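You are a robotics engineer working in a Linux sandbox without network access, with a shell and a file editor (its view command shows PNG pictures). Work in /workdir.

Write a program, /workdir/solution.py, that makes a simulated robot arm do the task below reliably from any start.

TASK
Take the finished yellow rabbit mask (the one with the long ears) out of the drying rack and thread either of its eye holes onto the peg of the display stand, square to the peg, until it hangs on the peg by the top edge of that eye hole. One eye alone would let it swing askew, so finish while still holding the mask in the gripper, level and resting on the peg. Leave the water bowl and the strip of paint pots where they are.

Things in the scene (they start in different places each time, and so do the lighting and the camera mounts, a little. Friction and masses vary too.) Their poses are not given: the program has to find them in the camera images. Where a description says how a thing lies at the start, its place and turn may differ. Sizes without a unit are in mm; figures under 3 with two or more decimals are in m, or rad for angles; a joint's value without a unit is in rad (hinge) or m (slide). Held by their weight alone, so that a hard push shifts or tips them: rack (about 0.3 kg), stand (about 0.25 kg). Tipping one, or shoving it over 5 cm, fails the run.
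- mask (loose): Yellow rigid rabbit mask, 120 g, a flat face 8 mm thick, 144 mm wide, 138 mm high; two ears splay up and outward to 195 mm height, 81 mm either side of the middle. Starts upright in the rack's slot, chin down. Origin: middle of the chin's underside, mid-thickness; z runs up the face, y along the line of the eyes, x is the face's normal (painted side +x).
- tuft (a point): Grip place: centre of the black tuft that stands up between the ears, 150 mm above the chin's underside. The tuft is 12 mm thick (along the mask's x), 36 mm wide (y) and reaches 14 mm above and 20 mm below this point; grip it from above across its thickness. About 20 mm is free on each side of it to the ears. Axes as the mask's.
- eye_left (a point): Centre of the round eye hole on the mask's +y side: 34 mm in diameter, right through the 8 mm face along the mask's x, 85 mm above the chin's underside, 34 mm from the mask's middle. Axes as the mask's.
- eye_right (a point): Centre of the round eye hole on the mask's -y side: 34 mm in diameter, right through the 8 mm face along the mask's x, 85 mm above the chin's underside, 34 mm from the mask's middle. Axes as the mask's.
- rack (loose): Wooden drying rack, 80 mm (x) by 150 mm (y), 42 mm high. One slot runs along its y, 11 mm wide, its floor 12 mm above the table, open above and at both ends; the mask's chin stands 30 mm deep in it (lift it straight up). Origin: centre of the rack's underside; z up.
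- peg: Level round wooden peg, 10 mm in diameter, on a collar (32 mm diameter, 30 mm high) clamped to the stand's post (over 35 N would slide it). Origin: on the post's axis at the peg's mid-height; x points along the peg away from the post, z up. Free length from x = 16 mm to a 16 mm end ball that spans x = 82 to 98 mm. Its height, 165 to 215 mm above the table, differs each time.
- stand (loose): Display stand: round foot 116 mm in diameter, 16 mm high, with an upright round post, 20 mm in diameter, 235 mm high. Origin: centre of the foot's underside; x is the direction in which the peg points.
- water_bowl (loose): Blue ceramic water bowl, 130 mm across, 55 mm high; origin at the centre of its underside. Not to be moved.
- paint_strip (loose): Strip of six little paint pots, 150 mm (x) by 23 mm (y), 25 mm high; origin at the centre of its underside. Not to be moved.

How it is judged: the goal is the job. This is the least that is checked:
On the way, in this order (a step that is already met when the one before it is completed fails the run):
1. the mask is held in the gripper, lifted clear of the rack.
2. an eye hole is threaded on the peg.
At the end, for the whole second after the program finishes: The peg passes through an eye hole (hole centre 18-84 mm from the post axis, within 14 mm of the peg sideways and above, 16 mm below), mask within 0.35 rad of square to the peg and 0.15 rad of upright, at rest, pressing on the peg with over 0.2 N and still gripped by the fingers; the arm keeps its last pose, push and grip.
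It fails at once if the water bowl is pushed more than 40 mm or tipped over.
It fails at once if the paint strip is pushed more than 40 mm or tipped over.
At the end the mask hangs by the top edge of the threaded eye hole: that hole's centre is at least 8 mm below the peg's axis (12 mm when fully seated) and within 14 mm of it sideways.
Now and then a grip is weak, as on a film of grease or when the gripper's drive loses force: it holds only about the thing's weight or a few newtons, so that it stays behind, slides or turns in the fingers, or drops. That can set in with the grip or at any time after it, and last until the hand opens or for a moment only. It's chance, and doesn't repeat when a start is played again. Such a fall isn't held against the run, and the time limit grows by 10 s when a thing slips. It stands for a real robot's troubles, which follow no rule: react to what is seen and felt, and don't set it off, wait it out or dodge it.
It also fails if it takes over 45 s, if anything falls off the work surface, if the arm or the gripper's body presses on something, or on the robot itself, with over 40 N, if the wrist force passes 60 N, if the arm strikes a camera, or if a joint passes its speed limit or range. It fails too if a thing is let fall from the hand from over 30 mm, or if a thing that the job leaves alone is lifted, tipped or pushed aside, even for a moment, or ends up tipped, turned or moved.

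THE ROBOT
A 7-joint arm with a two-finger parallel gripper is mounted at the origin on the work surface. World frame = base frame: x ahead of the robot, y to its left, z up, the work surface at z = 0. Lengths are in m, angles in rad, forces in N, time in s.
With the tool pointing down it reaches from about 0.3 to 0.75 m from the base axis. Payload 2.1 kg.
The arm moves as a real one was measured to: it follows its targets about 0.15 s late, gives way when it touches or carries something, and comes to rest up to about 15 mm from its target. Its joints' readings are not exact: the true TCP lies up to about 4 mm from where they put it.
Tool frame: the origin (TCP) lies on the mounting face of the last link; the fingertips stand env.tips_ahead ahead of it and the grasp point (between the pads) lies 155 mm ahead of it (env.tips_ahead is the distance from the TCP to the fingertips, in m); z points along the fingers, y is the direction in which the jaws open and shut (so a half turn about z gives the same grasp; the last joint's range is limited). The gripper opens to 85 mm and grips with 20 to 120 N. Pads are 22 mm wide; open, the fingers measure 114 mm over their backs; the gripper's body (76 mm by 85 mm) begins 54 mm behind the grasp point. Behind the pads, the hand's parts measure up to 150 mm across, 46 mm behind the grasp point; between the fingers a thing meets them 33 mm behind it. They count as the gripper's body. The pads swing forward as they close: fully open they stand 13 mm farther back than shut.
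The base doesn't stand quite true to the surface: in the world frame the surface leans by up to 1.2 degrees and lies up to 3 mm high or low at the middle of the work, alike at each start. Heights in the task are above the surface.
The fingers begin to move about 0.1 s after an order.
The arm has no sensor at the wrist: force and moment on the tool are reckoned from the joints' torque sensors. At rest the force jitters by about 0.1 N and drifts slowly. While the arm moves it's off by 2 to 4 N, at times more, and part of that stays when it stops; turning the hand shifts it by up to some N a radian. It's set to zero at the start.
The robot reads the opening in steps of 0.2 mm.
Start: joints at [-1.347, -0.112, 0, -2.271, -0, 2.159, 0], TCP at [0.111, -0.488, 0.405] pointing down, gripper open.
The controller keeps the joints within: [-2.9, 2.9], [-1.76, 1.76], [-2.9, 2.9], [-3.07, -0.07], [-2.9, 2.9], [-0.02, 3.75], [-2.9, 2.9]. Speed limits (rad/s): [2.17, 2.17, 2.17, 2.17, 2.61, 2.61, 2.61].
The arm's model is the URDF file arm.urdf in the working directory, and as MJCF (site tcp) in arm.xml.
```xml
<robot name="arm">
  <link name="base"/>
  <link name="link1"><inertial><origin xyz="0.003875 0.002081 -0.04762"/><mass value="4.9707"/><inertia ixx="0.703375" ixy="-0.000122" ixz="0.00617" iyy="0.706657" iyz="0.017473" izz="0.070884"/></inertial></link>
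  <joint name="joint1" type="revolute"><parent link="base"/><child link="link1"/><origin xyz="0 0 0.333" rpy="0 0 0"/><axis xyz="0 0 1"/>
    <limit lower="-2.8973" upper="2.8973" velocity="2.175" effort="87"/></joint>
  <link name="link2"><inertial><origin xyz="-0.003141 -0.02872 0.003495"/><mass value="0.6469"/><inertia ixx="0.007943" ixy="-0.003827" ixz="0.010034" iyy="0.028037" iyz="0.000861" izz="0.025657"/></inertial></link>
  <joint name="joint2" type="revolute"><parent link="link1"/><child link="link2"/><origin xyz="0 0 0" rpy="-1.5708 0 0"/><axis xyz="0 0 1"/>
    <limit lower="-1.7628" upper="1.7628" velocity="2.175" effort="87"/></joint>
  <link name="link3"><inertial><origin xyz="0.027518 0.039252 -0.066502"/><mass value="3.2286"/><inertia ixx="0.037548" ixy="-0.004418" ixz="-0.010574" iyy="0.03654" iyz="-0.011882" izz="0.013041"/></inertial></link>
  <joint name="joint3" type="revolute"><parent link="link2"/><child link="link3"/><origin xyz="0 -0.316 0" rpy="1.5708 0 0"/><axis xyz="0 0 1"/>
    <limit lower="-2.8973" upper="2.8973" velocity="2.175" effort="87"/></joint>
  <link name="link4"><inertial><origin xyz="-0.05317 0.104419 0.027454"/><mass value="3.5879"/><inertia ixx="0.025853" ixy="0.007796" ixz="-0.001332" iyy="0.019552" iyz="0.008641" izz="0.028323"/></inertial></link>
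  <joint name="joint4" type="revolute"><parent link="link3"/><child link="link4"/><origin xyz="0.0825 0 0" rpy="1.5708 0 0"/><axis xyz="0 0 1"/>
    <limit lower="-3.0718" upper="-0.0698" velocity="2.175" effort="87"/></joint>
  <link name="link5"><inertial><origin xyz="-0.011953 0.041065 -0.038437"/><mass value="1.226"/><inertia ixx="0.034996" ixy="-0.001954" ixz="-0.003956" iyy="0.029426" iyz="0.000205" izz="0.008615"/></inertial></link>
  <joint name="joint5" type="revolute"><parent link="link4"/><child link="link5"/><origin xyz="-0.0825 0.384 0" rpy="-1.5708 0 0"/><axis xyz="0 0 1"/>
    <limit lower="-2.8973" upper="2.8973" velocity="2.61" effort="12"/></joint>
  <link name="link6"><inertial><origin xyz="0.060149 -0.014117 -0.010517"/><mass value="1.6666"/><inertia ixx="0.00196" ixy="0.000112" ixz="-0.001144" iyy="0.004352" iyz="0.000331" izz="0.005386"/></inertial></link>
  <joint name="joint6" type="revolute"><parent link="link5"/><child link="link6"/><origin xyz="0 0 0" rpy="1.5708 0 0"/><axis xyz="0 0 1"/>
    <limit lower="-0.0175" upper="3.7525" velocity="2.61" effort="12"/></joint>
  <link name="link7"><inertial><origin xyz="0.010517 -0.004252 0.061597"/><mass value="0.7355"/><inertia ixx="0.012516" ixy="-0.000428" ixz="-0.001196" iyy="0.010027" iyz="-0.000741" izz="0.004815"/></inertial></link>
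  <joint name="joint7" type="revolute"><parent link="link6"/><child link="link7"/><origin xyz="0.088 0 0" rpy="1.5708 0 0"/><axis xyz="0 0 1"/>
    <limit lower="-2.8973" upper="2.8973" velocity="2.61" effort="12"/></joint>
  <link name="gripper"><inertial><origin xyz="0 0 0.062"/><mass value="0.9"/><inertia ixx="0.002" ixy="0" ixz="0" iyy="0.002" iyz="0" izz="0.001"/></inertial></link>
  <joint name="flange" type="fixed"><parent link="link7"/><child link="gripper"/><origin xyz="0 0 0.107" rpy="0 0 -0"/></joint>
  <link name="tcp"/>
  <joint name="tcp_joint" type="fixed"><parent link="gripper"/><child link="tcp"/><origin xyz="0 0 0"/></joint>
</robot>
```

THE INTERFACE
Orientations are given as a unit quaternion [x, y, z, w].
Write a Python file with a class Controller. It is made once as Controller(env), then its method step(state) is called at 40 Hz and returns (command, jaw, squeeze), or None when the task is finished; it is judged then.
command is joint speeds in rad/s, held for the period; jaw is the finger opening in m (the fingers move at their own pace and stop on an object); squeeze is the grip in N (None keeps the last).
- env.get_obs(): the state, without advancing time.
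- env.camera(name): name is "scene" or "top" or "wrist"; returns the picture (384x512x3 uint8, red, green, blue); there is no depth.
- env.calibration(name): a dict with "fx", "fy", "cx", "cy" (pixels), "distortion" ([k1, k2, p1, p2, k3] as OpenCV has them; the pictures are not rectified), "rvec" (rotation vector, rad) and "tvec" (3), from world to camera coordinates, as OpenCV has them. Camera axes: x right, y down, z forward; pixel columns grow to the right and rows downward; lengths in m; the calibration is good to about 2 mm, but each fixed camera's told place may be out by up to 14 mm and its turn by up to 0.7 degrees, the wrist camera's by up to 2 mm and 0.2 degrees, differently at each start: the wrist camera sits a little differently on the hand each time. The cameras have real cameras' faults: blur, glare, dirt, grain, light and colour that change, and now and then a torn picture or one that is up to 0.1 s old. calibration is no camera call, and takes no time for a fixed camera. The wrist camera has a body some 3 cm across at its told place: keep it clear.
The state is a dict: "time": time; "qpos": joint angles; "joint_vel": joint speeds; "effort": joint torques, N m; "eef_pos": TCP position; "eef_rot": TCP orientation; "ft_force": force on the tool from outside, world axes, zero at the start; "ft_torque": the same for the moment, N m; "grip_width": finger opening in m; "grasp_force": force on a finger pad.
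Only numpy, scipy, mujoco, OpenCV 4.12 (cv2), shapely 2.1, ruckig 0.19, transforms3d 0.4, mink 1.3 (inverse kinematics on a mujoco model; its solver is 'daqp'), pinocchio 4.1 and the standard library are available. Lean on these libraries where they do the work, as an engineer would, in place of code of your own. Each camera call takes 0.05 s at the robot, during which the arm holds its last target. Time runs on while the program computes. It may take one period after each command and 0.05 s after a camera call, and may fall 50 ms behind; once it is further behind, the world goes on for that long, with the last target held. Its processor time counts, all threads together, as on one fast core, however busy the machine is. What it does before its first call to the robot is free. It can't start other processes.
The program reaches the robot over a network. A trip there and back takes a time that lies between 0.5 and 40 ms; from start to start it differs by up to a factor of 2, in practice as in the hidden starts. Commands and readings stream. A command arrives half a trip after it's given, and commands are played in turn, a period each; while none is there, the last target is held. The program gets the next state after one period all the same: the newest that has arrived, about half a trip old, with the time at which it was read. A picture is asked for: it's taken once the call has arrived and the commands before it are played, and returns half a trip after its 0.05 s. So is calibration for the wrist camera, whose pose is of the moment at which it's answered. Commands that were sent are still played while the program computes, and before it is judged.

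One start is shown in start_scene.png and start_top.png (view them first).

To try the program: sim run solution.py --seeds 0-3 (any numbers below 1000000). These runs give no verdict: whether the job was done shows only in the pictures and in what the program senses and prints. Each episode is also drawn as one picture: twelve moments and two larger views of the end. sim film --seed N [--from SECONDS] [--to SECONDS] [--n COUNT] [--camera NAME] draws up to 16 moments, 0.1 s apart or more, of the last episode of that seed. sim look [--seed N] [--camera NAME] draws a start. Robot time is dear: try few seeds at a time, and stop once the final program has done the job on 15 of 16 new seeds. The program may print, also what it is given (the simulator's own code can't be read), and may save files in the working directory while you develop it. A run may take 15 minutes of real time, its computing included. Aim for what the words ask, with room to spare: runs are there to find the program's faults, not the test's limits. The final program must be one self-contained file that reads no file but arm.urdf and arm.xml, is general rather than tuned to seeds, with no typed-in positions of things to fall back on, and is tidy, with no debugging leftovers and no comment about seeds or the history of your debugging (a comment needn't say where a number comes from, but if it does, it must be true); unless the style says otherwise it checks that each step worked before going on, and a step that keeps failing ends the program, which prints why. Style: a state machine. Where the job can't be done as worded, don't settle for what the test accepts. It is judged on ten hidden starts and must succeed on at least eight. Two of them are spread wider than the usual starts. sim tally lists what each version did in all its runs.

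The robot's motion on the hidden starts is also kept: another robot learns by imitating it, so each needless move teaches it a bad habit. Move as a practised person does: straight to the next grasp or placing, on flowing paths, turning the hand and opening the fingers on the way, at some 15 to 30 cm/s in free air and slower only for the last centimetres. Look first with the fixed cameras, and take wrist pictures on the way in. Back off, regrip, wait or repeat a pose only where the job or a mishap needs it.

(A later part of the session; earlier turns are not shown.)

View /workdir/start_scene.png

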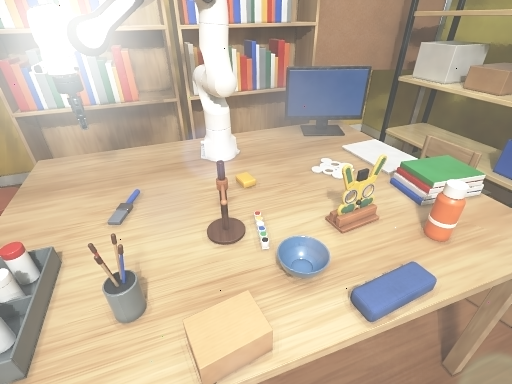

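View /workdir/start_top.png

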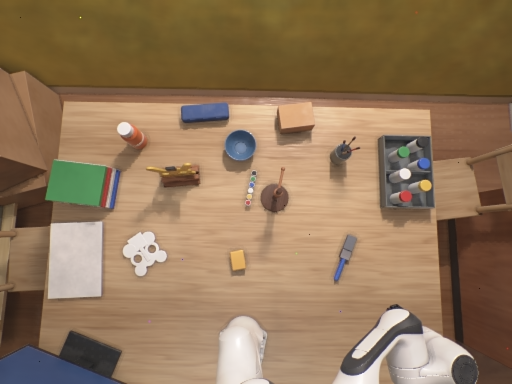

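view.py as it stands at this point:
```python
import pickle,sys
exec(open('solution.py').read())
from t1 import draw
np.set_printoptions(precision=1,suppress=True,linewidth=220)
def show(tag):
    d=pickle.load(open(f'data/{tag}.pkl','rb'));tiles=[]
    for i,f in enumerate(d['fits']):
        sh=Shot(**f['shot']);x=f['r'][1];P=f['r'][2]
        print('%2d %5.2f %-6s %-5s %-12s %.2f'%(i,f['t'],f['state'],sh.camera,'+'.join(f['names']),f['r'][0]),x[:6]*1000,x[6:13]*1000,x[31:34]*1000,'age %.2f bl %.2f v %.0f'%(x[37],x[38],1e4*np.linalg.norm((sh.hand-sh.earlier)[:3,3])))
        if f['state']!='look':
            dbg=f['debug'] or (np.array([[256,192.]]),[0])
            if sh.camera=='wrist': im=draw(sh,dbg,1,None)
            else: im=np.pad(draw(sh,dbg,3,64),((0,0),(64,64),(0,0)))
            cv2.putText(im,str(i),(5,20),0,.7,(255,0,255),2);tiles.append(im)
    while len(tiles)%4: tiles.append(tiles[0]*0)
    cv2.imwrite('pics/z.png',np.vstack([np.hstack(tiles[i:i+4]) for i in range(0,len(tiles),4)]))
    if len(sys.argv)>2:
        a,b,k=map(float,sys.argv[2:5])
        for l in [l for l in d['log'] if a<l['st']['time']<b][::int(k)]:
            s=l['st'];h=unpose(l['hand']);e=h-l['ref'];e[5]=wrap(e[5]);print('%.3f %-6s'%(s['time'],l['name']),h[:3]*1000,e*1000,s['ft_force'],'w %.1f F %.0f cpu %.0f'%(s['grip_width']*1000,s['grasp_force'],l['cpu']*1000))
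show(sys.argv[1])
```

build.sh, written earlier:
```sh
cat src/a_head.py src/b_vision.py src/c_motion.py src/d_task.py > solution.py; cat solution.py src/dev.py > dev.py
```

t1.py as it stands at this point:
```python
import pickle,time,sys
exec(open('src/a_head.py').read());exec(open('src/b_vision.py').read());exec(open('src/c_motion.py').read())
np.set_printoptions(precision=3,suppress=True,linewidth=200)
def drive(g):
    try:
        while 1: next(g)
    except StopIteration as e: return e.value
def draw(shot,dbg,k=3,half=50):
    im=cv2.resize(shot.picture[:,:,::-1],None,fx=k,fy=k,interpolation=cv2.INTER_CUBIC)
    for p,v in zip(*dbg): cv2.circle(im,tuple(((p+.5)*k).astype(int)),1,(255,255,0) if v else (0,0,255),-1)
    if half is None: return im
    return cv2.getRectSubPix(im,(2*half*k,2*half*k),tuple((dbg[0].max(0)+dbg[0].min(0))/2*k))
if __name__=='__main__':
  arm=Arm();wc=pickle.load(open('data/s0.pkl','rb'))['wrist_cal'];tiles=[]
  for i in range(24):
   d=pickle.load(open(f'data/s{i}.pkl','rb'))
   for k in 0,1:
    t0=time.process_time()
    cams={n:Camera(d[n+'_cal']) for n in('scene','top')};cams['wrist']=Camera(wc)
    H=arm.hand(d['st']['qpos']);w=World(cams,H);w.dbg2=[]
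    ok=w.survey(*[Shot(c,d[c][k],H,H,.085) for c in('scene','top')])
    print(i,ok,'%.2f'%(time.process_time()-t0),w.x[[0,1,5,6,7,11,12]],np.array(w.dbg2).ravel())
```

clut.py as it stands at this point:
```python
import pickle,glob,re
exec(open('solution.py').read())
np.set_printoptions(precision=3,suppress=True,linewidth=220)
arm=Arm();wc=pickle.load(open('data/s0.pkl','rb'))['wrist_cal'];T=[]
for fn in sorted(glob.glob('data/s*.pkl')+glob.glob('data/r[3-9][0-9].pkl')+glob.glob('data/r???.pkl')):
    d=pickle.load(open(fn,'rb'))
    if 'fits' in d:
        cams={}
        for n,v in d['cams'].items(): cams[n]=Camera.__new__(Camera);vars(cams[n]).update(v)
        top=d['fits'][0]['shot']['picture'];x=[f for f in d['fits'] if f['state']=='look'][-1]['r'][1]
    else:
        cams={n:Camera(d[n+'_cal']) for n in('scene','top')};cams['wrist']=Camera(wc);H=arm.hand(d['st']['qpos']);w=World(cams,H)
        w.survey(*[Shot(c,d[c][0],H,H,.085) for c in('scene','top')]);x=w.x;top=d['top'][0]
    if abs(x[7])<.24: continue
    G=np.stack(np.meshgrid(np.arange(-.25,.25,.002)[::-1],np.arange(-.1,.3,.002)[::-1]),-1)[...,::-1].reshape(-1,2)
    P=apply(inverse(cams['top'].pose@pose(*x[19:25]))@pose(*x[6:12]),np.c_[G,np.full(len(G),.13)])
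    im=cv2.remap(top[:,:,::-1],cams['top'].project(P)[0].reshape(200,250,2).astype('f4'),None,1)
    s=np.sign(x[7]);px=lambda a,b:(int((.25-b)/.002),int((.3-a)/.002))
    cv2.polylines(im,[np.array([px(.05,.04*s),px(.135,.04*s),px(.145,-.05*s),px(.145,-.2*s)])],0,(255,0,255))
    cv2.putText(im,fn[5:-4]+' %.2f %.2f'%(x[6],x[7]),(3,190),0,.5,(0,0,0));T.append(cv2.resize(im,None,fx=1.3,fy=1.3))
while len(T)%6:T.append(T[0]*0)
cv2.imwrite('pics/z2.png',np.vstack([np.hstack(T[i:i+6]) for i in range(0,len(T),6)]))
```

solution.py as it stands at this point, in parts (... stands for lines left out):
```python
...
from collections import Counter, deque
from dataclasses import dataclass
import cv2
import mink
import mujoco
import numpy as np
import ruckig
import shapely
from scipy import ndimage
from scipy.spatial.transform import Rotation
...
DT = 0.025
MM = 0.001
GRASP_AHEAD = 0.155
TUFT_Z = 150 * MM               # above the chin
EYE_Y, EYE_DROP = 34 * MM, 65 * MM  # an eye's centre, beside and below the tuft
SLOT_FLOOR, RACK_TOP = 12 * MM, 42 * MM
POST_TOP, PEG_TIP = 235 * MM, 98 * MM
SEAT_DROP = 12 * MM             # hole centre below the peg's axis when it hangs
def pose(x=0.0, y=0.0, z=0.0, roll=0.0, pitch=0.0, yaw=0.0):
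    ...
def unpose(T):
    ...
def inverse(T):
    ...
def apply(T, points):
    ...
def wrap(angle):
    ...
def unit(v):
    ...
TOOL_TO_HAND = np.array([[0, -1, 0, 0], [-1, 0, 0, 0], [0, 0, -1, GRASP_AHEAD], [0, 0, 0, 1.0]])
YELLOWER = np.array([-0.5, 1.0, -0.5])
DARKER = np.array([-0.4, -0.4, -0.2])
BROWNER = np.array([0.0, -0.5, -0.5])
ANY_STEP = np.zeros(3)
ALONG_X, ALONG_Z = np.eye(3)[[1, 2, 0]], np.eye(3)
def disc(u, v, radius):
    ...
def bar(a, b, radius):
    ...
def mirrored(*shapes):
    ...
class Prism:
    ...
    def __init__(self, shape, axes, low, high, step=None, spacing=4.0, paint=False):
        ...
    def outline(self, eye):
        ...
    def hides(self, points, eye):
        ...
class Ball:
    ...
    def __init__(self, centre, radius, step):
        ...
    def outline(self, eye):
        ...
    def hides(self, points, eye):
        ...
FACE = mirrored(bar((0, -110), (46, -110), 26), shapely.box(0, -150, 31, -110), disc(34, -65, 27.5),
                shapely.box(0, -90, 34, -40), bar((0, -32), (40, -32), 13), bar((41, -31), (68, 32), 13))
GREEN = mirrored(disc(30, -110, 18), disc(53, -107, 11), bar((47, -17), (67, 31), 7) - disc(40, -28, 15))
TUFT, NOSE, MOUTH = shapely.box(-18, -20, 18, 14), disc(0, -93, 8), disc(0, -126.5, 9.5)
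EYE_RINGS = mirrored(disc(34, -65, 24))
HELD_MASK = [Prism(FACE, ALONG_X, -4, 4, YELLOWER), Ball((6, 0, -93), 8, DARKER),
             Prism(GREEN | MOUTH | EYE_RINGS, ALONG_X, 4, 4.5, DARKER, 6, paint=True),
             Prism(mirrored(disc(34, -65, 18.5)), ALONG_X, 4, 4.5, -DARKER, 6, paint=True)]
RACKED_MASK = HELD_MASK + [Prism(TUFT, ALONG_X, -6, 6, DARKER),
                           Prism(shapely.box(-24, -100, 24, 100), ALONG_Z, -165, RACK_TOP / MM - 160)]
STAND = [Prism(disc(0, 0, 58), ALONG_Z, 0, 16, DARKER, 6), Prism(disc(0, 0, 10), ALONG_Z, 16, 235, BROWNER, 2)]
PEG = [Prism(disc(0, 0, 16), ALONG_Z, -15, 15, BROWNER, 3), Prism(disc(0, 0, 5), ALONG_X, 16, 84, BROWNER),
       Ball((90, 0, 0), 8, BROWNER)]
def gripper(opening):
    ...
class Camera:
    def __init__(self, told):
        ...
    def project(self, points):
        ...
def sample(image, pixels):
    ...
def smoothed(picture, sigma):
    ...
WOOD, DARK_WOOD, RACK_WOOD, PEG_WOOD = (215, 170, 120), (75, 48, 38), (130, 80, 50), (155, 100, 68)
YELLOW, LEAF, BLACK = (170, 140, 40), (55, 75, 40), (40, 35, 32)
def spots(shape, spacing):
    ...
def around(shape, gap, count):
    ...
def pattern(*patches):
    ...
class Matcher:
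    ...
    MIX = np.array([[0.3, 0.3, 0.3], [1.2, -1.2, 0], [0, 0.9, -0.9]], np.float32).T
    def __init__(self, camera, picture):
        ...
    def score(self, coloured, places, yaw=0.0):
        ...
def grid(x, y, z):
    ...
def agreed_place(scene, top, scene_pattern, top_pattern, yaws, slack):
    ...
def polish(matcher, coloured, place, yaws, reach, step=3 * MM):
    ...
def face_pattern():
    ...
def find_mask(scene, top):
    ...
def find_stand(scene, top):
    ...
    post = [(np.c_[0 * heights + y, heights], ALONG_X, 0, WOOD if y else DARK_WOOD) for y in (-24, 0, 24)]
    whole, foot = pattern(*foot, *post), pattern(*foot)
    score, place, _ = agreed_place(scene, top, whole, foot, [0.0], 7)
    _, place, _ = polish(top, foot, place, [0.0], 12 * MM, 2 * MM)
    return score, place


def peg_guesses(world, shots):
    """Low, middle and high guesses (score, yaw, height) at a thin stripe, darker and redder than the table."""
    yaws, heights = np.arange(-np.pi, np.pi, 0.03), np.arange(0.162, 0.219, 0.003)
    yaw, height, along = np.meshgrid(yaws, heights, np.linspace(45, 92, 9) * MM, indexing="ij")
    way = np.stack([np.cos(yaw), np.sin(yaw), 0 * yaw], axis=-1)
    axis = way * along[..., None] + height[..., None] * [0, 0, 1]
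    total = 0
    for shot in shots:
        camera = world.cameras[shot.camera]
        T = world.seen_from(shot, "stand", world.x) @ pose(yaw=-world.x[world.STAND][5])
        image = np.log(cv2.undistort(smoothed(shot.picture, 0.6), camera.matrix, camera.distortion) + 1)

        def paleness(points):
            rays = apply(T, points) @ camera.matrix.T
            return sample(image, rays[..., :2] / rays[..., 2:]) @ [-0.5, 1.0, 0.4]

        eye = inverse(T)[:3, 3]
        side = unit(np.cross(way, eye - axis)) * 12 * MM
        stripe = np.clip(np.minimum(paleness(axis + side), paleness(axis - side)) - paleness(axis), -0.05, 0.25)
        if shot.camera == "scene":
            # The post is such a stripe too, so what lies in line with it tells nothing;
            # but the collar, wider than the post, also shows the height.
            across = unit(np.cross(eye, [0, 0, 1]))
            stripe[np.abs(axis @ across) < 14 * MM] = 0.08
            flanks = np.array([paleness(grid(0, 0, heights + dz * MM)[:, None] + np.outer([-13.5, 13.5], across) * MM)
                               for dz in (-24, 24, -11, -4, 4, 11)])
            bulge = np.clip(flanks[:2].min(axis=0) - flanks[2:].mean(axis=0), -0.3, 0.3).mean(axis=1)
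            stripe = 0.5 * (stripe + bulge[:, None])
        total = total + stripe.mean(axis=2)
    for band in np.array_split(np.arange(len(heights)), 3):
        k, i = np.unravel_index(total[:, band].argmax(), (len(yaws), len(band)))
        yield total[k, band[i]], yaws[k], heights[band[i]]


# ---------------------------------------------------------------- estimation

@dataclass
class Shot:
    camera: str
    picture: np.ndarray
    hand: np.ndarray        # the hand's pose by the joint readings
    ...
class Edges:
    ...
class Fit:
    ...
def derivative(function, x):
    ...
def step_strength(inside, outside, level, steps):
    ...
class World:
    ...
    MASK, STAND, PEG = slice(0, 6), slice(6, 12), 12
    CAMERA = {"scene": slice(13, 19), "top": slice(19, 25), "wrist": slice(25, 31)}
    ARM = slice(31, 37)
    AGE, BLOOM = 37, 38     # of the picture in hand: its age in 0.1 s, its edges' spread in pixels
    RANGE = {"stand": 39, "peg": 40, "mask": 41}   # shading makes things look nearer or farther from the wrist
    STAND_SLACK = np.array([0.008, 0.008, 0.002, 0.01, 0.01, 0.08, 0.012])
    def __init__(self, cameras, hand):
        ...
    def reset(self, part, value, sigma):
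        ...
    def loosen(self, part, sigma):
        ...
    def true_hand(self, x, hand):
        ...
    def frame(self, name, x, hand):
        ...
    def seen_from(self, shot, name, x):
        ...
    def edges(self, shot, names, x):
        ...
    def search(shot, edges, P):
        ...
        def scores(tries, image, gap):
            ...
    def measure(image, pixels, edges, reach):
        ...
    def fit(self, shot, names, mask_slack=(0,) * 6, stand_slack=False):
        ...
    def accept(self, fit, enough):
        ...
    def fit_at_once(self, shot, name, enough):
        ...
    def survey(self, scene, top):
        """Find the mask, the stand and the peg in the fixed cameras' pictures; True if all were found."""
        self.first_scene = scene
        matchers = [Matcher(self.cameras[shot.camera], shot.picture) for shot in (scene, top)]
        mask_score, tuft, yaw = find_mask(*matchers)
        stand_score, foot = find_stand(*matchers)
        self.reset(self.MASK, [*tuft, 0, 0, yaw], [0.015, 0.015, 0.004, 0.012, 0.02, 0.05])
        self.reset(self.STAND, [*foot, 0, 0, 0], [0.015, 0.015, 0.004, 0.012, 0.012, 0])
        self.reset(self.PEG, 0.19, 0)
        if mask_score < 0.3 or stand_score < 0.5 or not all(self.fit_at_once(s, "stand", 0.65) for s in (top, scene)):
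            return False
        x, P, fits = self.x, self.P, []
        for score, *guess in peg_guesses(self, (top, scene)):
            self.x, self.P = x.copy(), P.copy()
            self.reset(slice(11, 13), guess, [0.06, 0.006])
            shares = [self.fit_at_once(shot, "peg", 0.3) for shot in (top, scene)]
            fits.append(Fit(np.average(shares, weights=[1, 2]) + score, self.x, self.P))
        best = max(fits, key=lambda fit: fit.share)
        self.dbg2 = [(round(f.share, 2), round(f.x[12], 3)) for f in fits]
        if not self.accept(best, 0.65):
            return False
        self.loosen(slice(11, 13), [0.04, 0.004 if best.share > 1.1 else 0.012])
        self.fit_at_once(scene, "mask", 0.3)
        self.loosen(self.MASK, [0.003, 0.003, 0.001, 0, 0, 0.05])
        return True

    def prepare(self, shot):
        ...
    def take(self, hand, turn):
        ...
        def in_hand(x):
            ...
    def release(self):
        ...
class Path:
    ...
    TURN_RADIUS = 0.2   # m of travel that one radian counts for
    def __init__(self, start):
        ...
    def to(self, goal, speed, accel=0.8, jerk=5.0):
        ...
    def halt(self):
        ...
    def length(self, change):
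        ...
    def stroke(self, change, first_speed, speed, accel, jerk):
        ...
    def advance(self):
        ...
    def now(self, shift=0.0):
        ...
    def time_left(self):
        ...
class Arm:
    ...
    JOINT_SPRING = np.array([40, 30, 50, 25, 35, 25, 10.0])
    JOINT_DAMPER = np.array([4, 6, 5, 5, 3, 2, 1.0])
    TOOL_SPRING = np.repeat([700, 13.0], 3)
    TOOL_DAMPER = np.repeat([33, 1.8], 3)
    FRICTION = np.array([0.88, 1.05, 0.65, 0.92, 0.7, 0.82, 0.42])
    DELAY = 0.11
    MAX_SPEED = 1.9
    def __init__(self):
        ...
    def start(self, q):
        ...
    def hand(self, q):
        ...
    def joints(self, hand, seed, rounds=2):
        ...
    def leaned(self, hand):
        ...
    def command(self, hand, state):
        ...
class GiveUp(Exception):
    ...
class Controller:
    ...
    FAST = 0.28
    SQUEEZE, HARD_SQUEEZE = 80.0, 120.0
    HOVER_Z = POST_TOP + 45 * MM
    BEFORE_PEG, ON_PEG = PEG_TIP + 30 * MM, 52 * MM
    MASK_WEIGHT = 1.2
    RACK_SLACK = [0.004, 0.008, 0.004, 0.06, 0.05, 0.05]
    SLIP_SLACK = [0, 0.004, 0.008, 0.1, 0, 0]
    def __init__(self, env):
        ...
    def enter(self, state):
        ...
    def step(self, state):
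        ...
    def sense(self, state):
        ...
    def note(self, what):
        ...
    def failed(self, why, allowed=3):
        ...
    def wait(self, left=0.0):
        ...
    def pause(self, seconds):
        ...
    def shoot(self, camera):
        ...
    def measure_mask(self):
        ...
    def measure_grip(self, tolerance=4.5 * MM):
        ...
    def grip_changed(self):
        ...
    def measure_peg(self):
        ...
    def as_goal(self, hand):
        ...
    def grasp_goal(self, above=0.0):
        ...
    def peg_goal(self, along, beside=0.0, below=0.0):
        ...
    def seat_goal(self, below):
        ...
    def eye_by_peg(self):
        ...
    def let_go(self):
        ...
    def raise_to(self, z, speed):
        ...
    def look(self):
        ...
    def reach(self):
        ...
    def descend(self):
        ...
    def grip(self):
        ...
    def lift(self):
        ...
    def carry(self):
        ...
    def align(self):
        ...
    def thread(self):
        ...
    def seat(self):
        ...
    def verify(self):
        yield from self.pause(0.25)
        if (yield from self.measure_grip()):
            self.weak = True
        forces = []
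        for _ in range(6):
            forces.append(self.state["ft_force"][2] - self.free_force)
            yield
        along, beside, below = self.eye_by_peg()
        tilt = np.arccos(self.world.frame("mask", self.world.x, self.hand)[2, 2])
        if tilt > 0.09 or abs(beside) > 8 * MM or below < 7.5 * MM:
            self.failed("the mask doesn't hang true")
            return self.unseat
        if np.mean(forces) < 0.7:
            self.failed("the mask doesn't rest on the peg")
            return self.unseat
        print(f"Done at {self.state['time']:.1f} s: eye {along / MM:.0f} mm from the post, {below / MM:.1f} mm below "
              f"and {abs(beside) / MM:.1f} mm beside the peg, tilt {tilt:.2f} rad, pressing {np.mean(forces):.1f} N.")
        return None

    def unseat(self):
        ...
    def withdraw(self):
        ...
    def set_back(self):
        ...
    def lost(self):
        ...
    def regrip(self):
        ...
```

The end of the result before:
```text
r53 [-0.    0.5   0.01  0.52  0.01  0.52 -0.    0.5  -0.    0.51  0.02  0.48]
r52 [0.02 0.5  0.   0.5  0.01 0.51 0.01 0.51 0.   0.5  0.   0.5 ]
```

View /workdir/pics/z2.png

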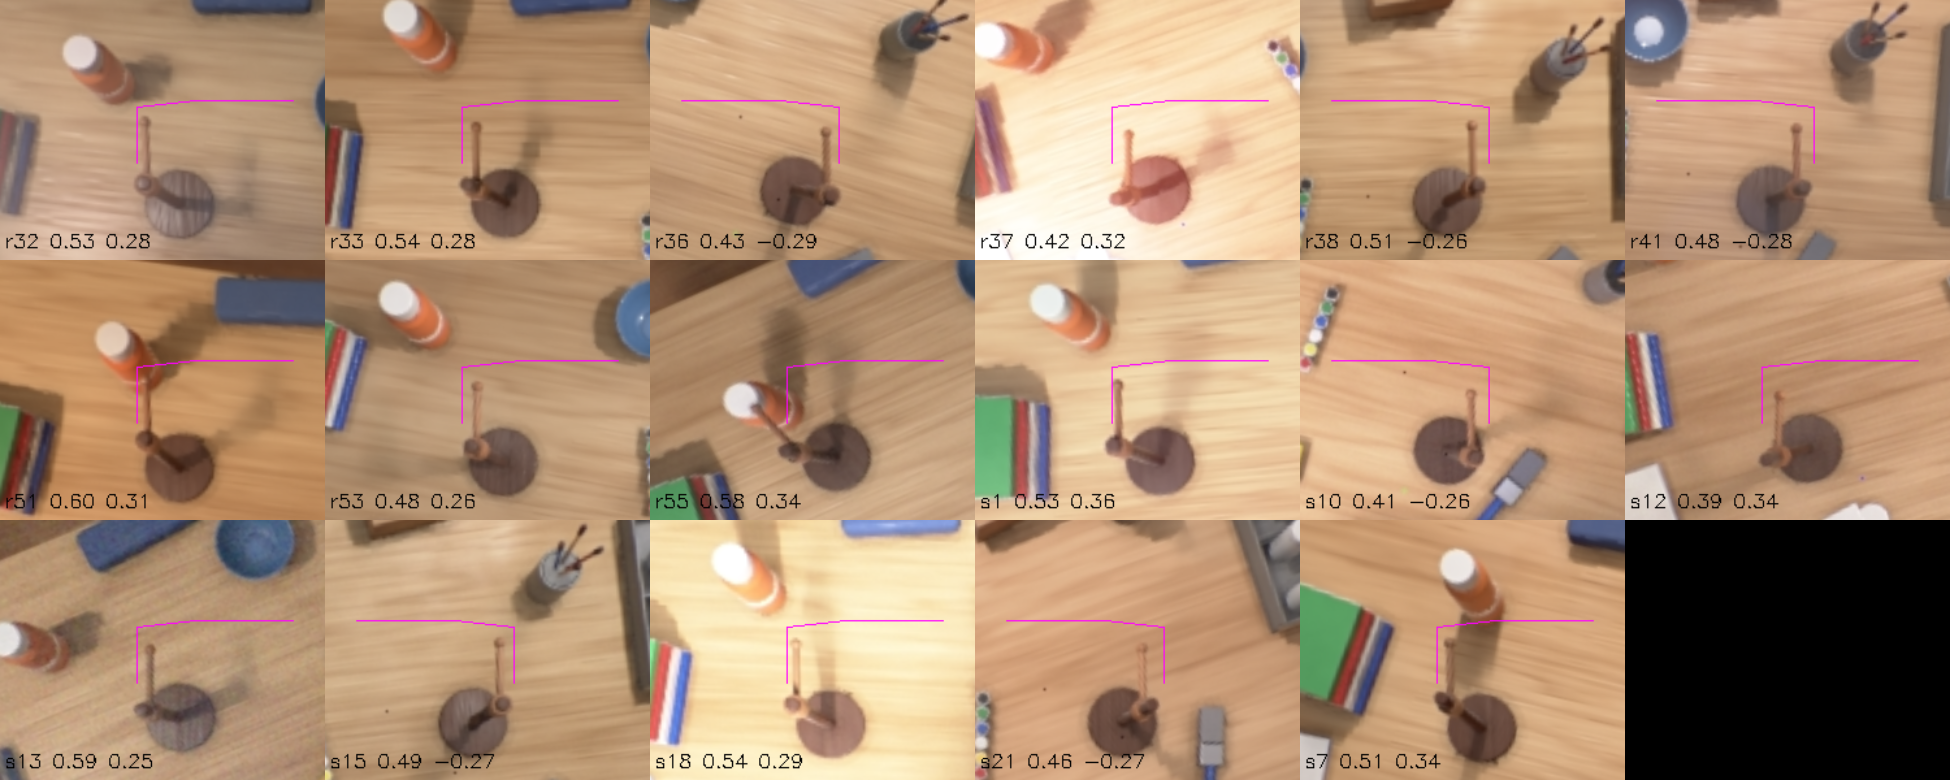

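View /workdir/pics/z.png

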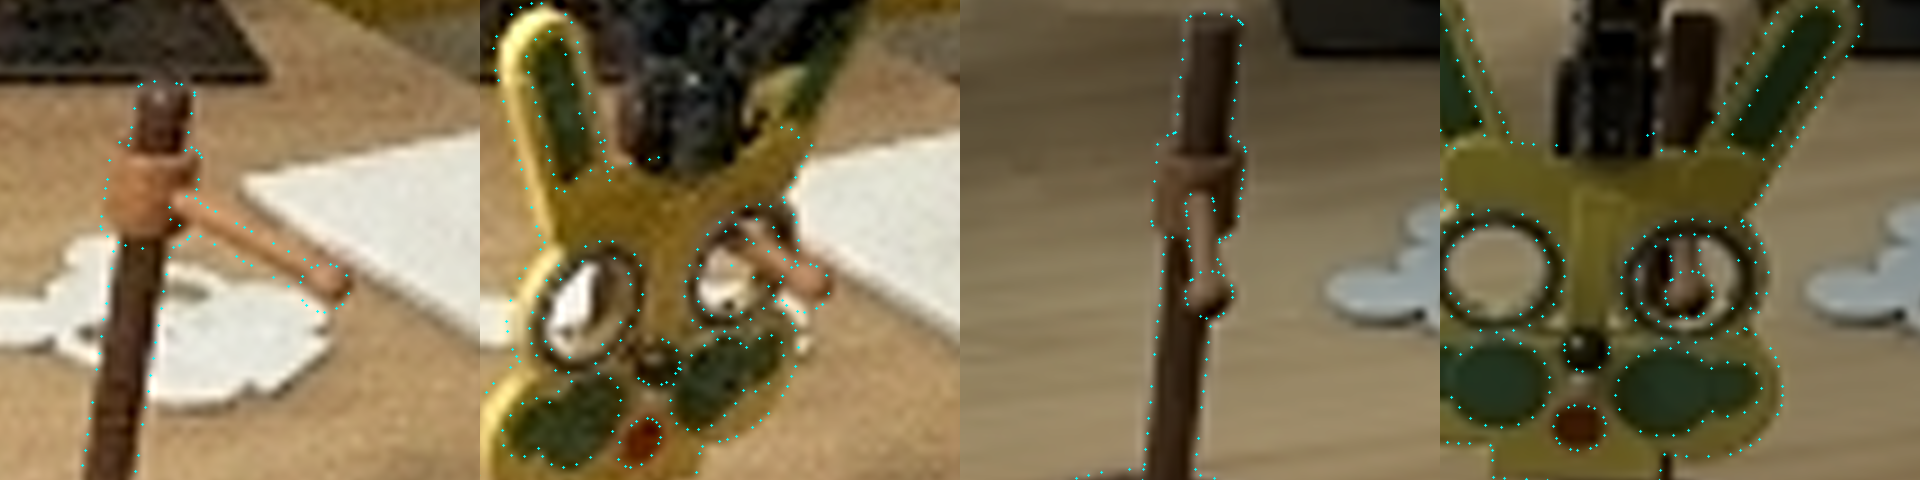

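```bash
cd /workdir; export OMP_NUM_THREADS=1; python view.py r55 | head -10; python - <<'E'
import pickle,cv2,numpy as np
T=[]
for t in('r55','r51'):
  d=pickle.load(open(f'data/{t}.pkl','rb'))
  for f in d['fits'][:2]:
    c=f['debug'][0].mean(0);T.append(cv2.resize(cv2.getRectSubPix(f['shot']['picture'][:,:,::-1].copy(),(130,130),(c[0]+10,c[1])),None,fx=6,fy=6,interpolation=cv2.INTER_CUBIC))
cv2.imwrite('pics/z.png',np.vstack([np.hstack(T[:2]),np.hstack(T[2:])]))
E
```

View /workdir/pics/z.png

```text
 0  0.20 look   top   stand        0.98 [ 542.4 -163.9  162.     0.     0.  -480. ] [583.9 338.   -0.    4.9   2.8   0.  190. ] [0. 0. 0.] age 0.05 bl -0.17 v 0
 1  0.20 look   scene stand        1.00 [ 542.4 -163.9  162.     0.     0.  -480. ] [584.8 339.9  -1.8   2.9   4.    0.  190. ] [0. 0. 0.] age 0.05 bl -0.20 v 0
 2  0.20 look   top   peg          0.66 [ 542.4 -163.9  162.     0.     0.  -480. ] [ 584.9  340.    -2.     3.5    4.1 -395.   178.4] [0. 0. 0.] age 0.05 bl 0.16 v 0
 3  0.20 look   scene peg          0.71 [ 542.4 -163.9  162.     0.     0.  -480. ] [ 585.1  339.8   -2.     3.3    3.3 -404.2  181.4] [0. 0. 0.] age 0.05 bl -0.13 v 0
 4  0.20 look   top   peg          0.68 [ 542.4 -163.9  162.     0.     0.  -480. ] [ 585.   339.8   -1.9    3.7    4.5 -421.3  182.1] [0. 0. 0.] age 0.05 bl 0.12 v 0
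 5  0.20 look   scene peg          0.70 [ 542.4 -163.9  162.     0.     0.  -480. ] [ 585.2  339.8   -1.9    3.9    4.6 -417.9  182.5] [0. 0. 0.] age 0.05 bl -0.13 v 0
 6  0.20 look   top   peg          0.60 [ 542.4 -163.9  162.     0.     0.  -480. ] [584.7 340.1  -1.9   2.    3.  -73.3 201.5] [0. 0. 0.] age 0.05 bl -0.11 v 0
 7  0.20 look   scene peg          0.44 [ 542.4 -163.9  162.     0.     0.  -480. ] [584.  340.5  -2.    1.6   3.3 -83.5 200.9] [0. 0. 0.] age 0.05 bl -0.19 v 0
 8  0.20 look   scene mask         0.84 [ 546.6 -171.4  161.1    1.9    1.4 -479. ] [ 584.6  340.8   -1.3    3.8    4.9 -418.6  182.6] [0. 0. 0.] age 0.05 bl -0.09 v 0
 9  3.07 descend wrist mask         0.77 [ 550.7 -169.2  161.2    2.7    3.1 -509.7] [ 586.8  342.3   -1.9    4.     4.5 -418.9  182.5] [-0.2 -0.5  0.2] age 0.13 bl -0.09 v 87
```

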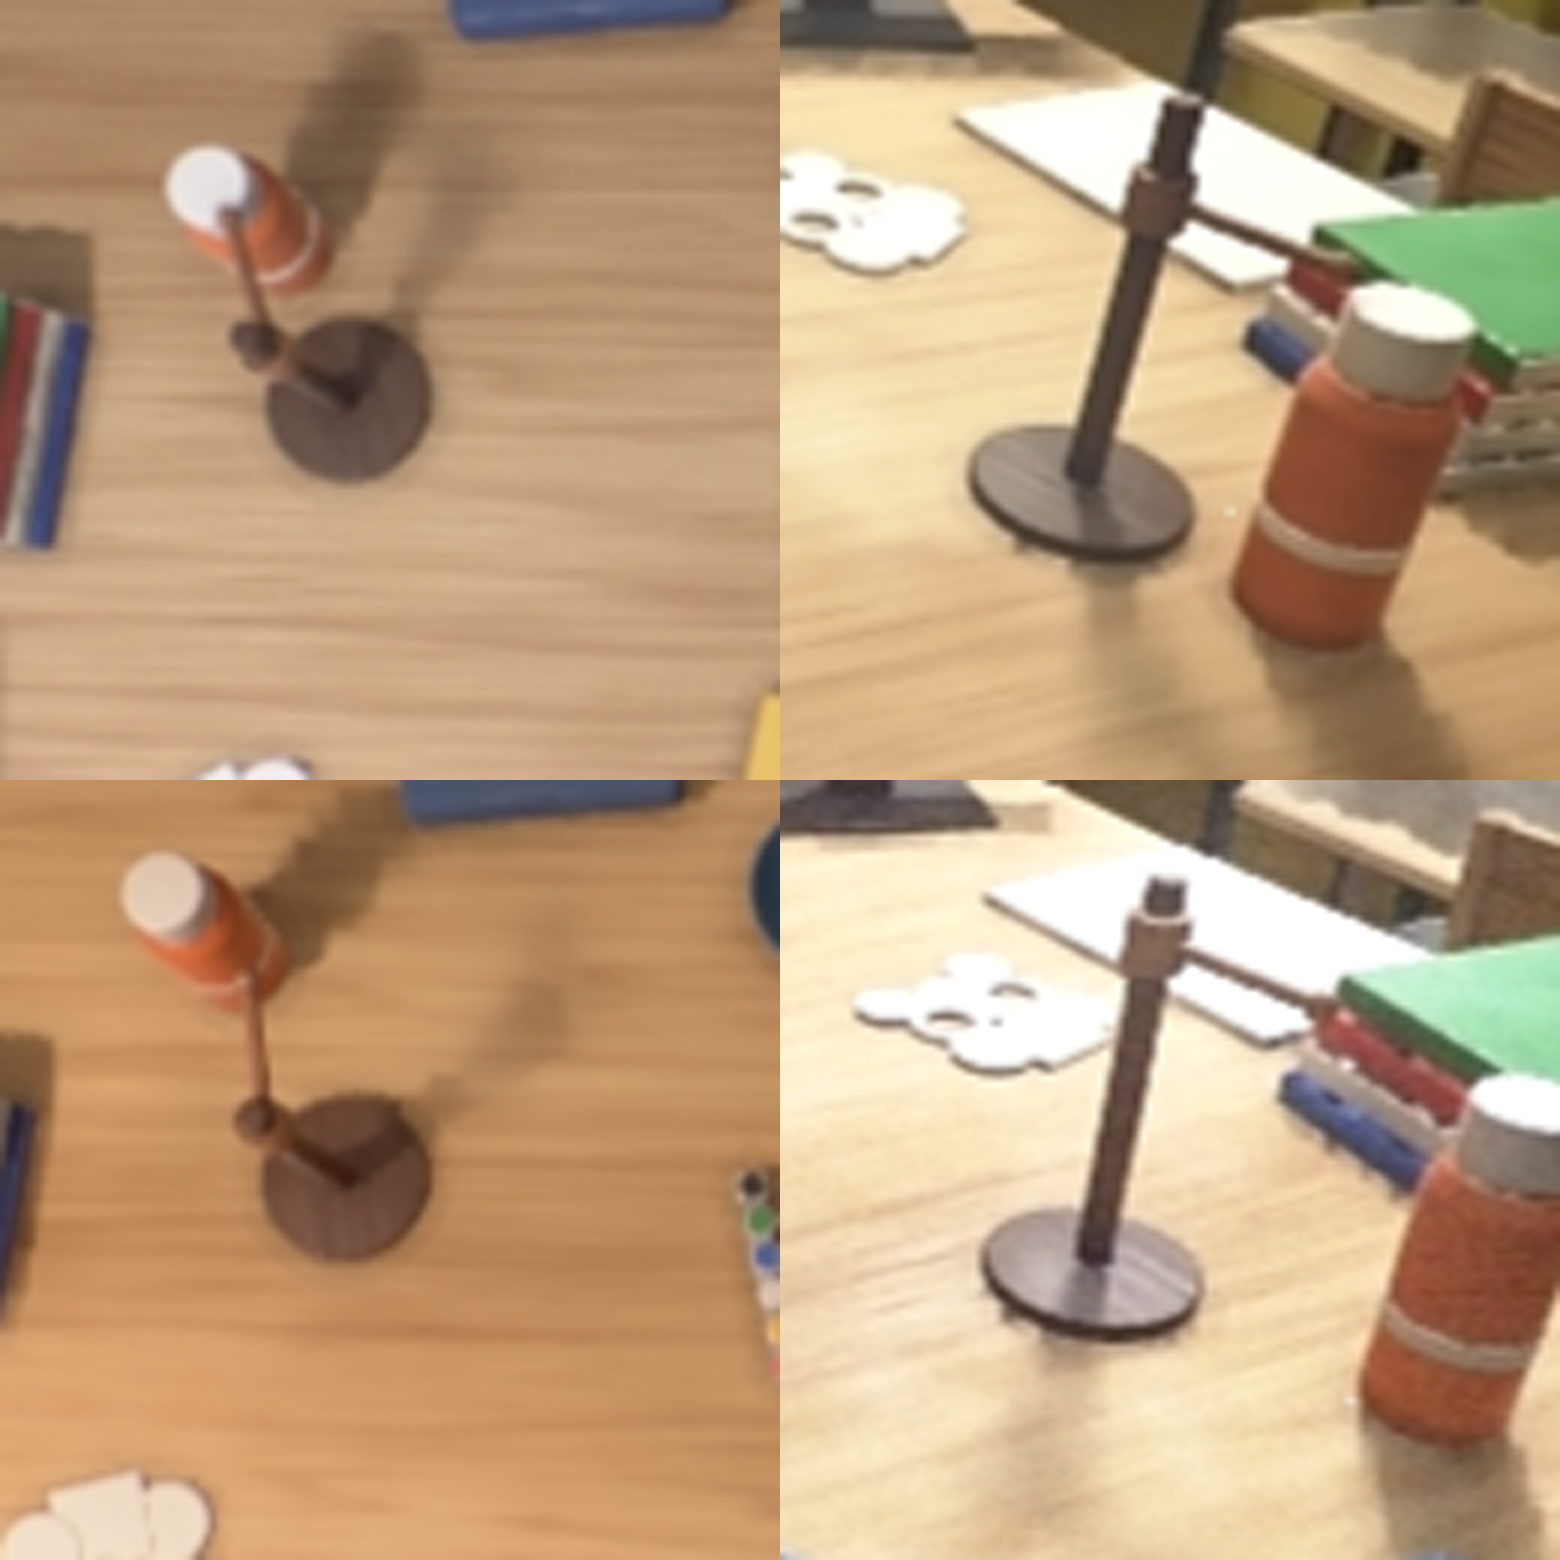

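```bash
cd /workdir; export OMP_NUM_THREADS=1; python - <<'E'
def rep(a,b):
    global s
    assert a in s,a
    s=s.replace(a,b)
def cut(a,b,new):
    global s
    i=s.index(a);j=s.index(b,i) if b else len(s);s=s[:i]+new+s[j:]
s=open('src/b_vision.py').read()
cut("def peg_guesses","# ---------------------------------------------------------------- estimation",'''def peg_guesses(world, shots, count=4):
    """The best guesses (score, yaw, height) at the peg: a thin stripe, darker or redder than its ground."""
    yaws, heights = np.arange(-np.pi, np.pi, 0.03), np.arange(0.162, 0.219, 0.003)
    yaw, height, along = np.meshgrid(yaws, heights, np.linspace(35, 92, 9) * MM, indexing="ij")
    way = np.stack([np.cos(yaw), np.sin(yaw), 0 * yaw], axis=-1)
    axis = way * along[..., None] + height[..., None] * [0, 0, 1]
    total = 0
    for shot in shots:
        camera = world.cameras[shot.camera]
        T = world.seen_from(shot, "stand", world.x) @ pose(yaw=-world.x[World.STAND][5])
        image = np.log(cv2.undistort(smoothed(shot.picture, 0.6), camera.matrix, camera.distortion) + 1)
        image = image @ np.float32([[-0.5, 1.0, 0.4], [0.3, 0.3, 0.3], [0.8, 0, 0]]).T

        def paleness(points):
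            rays = apply(T, points) @ camera.matrix.T
            return sample(image, rays[..., :2] / rays[..., 2:])

        eye = inverse(T)[:3, 3]
        side = unit(np.cross(way, eye - axis)) * 12 * MM
        stripe = np.minimum(paleness(axis + side), paleness(axis - side)) - paleness(axis)
        stripe = np.clip(stripe.max(axis=-1), -0.05, 0.25)
        # The post is such a stripe too, so what lies in line with it tells nothing.
        across = unit(np.cross(eye, [0, 0, 1]))
        stripe[(np.abs(axis @ across) < 14 * MM) & (way @ eye > 0)] = 0.08
        if shot.camera == "scene":      # from the side the collar's bulge shows the height as well
            flanks = np.array([paleness(grid(0, 0, heights + dz * MM)[:, None] + np.outer([-13.5, 13.5], across) * MM)
                               for dz in (-24, 24, -11, -4, 4, 11)])[..., 0]
            bulge = np.clip(flanks[:2].min(axis=0) - flanks[2:].mean(axis=0), -0.3, 0.3).mean(axis=1)
            stripe = 0.7 * stripe + 0.5 * bulge[:, None]
        total = total + stripe.mean(axis=2)
    peaks = np.argwhere(total == ndimage.maximum_filter(total, (7, 5)))
    return sorted(((total[k, i], yaws[k], heights[i]) for k, i in peaks), reverse=True)[:count]


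''')
rep("[(round(f.share, 2), round(f.x[12], 3)) for f in fits]","[(f.share, *f.x[11:13]) for f in fits]")
open('src/b_vision.py','w').write(s)
s=open('src/d_task.py').read()
rep("below < 7.5 * MM","below < 6 * MM")
open('src/d_task.py','w').write(s)
E
sh build.sh; cat > t2.py <<'E'
import pickle,glob,time
exec(open('solution.py').read())
from multiprocessing import Pool
np.set_printoptions(precision=3,suppress=True,linewidth=220)
arm=Arm();wc=pickle.load(open('data/s0.pkl','rb'))['wrist_cal'];H=arm.hand(np.array([-1.347,-.11,0,-2.27,0,2.159,0]))
def one(fn):
    d=pickle.load(open(fn,'rb'));tr=''
    if 'fits' in d:
        cams={}
        for n,v in d['cams'].items(): cams[n]=Camera.__new__(Camera);vars(cams[n]).update(v)
        pics=[d['fits'][k]['shot']['picture'] for k in(1,0)];tr=d['x'][11:13]
    else:
        cams={n:Camera(d[n+'_cal']) for n in('scene','top')};cams['wrist']=Camera(wc);pics=[d['scene'][0],d['top'][0]]
    w=World(cams,H);w.dbg2=[];t=time.process_time();ok=w.survey(*[Shot(c,p,H,H,.085) for c,p in zip(('scene','top'),pics)])
    return '%s %s %.2f %s %s %s'%(fn[5:-4],ok,time.process_time()-t,w.x[11:13],tr,np.array(w.dbg2).ravel())
print('\n'.join(Pool(4).map(one,sorted(glob.glob('data/s*.pkl')+glob.glob('data/r[3-9][0-9].pkl')+glob.glob('data/r???.pkl')))))
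E
python t2.py
```

```text
r30 True 0.55 [-0.329  0.186] [-0.336  0.187] [ 1.3   -0.33   0.186  1.09   2.787  0.186  0.617 -3.036  0.186  0.543 -0.733  0.186]
r31 True 0.61 [-0.259  0.176] [-0.268  0.177] [ 1.198 -0.259  0.176  1.143  2.725  0.176  0.747 -2.487  0.177  1.037  1.627  0.176]
r32 True 0.60 [0.101 0.212] [0.126 0.211] [ 1.51   0.101  0.212  0.841  2.547  0.206  0.835 -2.09   0.214  0.443 -1.843  0.205]
r33 True 0.67 [0.031 0.184] [0.022 0.185] [1.487 0.029 0.185 1.497 0.031 0.184 1.488 0.023 0.185 1.075 2.449 0.189]
r34 True 0.52 [0.315 0.175] [0.297 0.175] [1.348 0.315 0.175 1.235 2.884 0.175 1.209 2.874 0.177 1.2   2.857 0.177]
r35 True 0.57 [0.331 0.184] [0.324 0.185] [ 1.44   0.33   0.184  1.075  2.515  0.184  0.836 -1.577  0.181  0.806 -0.706  0.182]
r36 True 0.53 [0.289 0.213] [0.286 0.214] [ 1.191  0.289  0.213  0.632 -3.042  0.202  0.748  1.674  0.214  0.62   3.106  0.213]
r37 True 0.58 [-0.338  0.171] [-0.362  0.171] [ 1.328 -0.338  0.171  0.464  2.544  0.168  0.91  -0.505  0.215  0.821  0.287  0.169]
r38 True 0.50 [-0.02   0.199] [-0.02  0.2 ] [ 1.358 -0.018  0.199  1.382 -0.02   0.199  0.977 -3.147  0.198  0.959  3.132  0.198]
r39 True 0.52 [-0.213  0.178] [-0.228  0.179] [ 1.313 -0.213  0.178  1.012  2.551  0.179  0.724 -1.966  0.177  0.712 -0.799  0.179]
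r40 True 0.50 [-0.125  0.17 ] [-0.14   0.169] [ 1.468 -0.12   0.169  1.475 -0.124  0.17   1.473 -0.122  0.169  1.087  2.573  0.17 ]
r41 True 0.50 [0.077 0.189] [0.073 0.189] [ 1.36   0.078  0.189  1.093 -3.023  0.191  0.862  1.804  0.189  1.016 -1.391  0.186]
r51 True 0.58 [0.138 0.204] [0.172 0.203] [ 1.384  0.137  0.204  0.998  2.399  0.2    0.82  -2.161  0.199  0.874 -2.027  0.202]
r52 True 0.59 [-0.362  0.169] [-0.394  0.172] [ 1.212 -0.362  0.169  1.043  2.688  0.17   0.837 -0.428  0.208  0.931 -0.499  0.169]
r53 True 0.58 [0.175 0.196] [0.141 0.196] [ 1.272  0.175  0.196  0.957  2.457  0.197  0.716 -1.789  0.199  0.825 -0.627  0.198]
r54 True 0.55 [-0.292  0.174] [-0.297  0.176] [ 1.245 -0.292  0.174  1.083  2.639  0.176  0.85   0.362  0.172  0.639 -2.323  0.183]
r55 True 0.57 [0.331 0.186] [-0.419  0.182] [ 1.338  0.332  0.186  1.063 -0.418  0.183  1.132  2.406  0.188  0.759 -2.16   0.186]
s0 True 0.52 [0.159 0.169]  [1.284 0.161 0.169 1.257 0.161 0.168 0.956 2.992 0.17  0.958 2.983 0.167]
s1 True 0.57 [-0.096  0.208]  [ 1.395 -0.088  0.207  1.411 -0.096  0.208  0.784  2.354  0.199  0.802  0.134  0.2  ]
s10 True 0.53 [0.258 0.205]  [ 1.1    0.259  0.205  0.839 -3.075  0.204  0.756  3.148  0.206  0.717 -2.346  0.209]
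s11 True 0.48 [2.969 0.181]  [1.193 2.969 0.183 0.559 2.968 0.183 1.206 2.966 0.182 1.242 2.969 0.181]
s12 True 0.62 [-2.353  0.216]  [ 0.8   -0.451  0.214  0.844 -2.354  0.216  0.454  0.001  0.214  0.623 -1.479  0.214]
s13 True 0.59 [-0.399  0.189]  [ 1.362 -0.404  0.19   1.372 -0.399  0.189  1.043  2.443  0.192  0.871 -1.91   0.192]
s14 True 0.53 [0.174 0.203]  [ 1.507  0.174  0.203  0.923  2.607  0.197  0.749 -2.299  0.203  0.718 -2.459  0.204]
s15 True 0.60 [-0.125  0.212]  [ 1.285 -0.125  0.212  0.805 -3.113  0.2    0.816  3.128  0.2    0.664  3.03   0.162]
s16 True 0.53 [0.296 0.2  ]  [1.346 0.296 0.2   0.962 2.577 0.201 1.018 0.29  0.202 0.851 1.65  0.205]
s17 True 0.54 [0.083 0.217]  [ 1.291  0.082  0.217  0.851 -0.044  0.171  0.77   2.051  0.217  0.563 -3.09   0.17 ]
s18 True 0.55 [0.046 0.21 ]  [ 1.248  0.046  0.21   0.755  2.377  0.201  0.702 -1.882  0.204  1.02   0.08   0.205]
s19 True 0.50 [0.042 0.193]  [ 1.298  0.042  0.193  0.961  2.571  0.196  0.69  -2.046  0.194  0.719 -1.703  0.196]
s2 True 0.54 [-0.367  0.198]  [ 1.337 -0.367  0.198  0.866  3.124  0.192  0.862  0.917  0.195  0.881 -3.13   0.198]
s20 True 0.61 [0.411 0.165]  [ 1.228  0.411  0.165  1.054  2.566  0.17   0.769  0.124  0.172  0.728 -1.673  0.169]
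s21 True 0.59 [-0.337  0.178]  [ 0.995 -3.113  0.179  1.129 -0.337  0.178  0.787  1.621  0.173  0.923  3.156  0.179]
s22 True 0.59 [0.26  0.182]  [1.469 0.263 0.181 1.482 0.265 0.181 1.477 0.26  0.182 1.485 0.26  0.182]
s23 True 0.54 [-0.256  0.189]  [ 1.362 -0.255  0.189  0.892  2.249  0.188  1.085  3.016  0.189  0.712 -1.693  0.193]
s3 True 0.52 [-0.264  0.195]  [ 1.471 -0.264  0.195  1.056  2.539  0.196  0.716 -2.308  0.196  0.8   -1.977  0.196]
s4 True 0.48 [-0.25   0.208]  [ 1.261 -0.25   0.209  1.252 -0.256  0.207  0.501 -0.306  0.163  0.84   2.939  0.205]
s5 True 0.59 [-0.37   0.213]  [ 1.418 -0.37   0.213  0.829  0.424  0.216  0.71   2.555  0.205  0.74  -2.306  0.212]
s6 True 0.58 [-0.135  0.216]  [ 1.173 -0.135  0.216  1.014  2.325  0.212  0.865 -2.769  0.208  0.765 -2.415  0.218]
s7 True 0.53 [0.253 0.188]  [ 1.381  0.254  0.188  1.111  2.479  0.19   0.749 -1.785  0.187  0.781 -0.907  0.188]
s8 True 0.55 [-0.087  0.176]  [ 1.011  1.802  0.168  1.151  2.951  0.176  1.279 -0.087  0.176  0.716 -0.439  0.176]
s9 True 0.51 [0.313 0.208]  [1.447 0.313 0.208 0.971 2.684 0.2   1.151 0.376 0.205 0.883 0.405 0.163]
```

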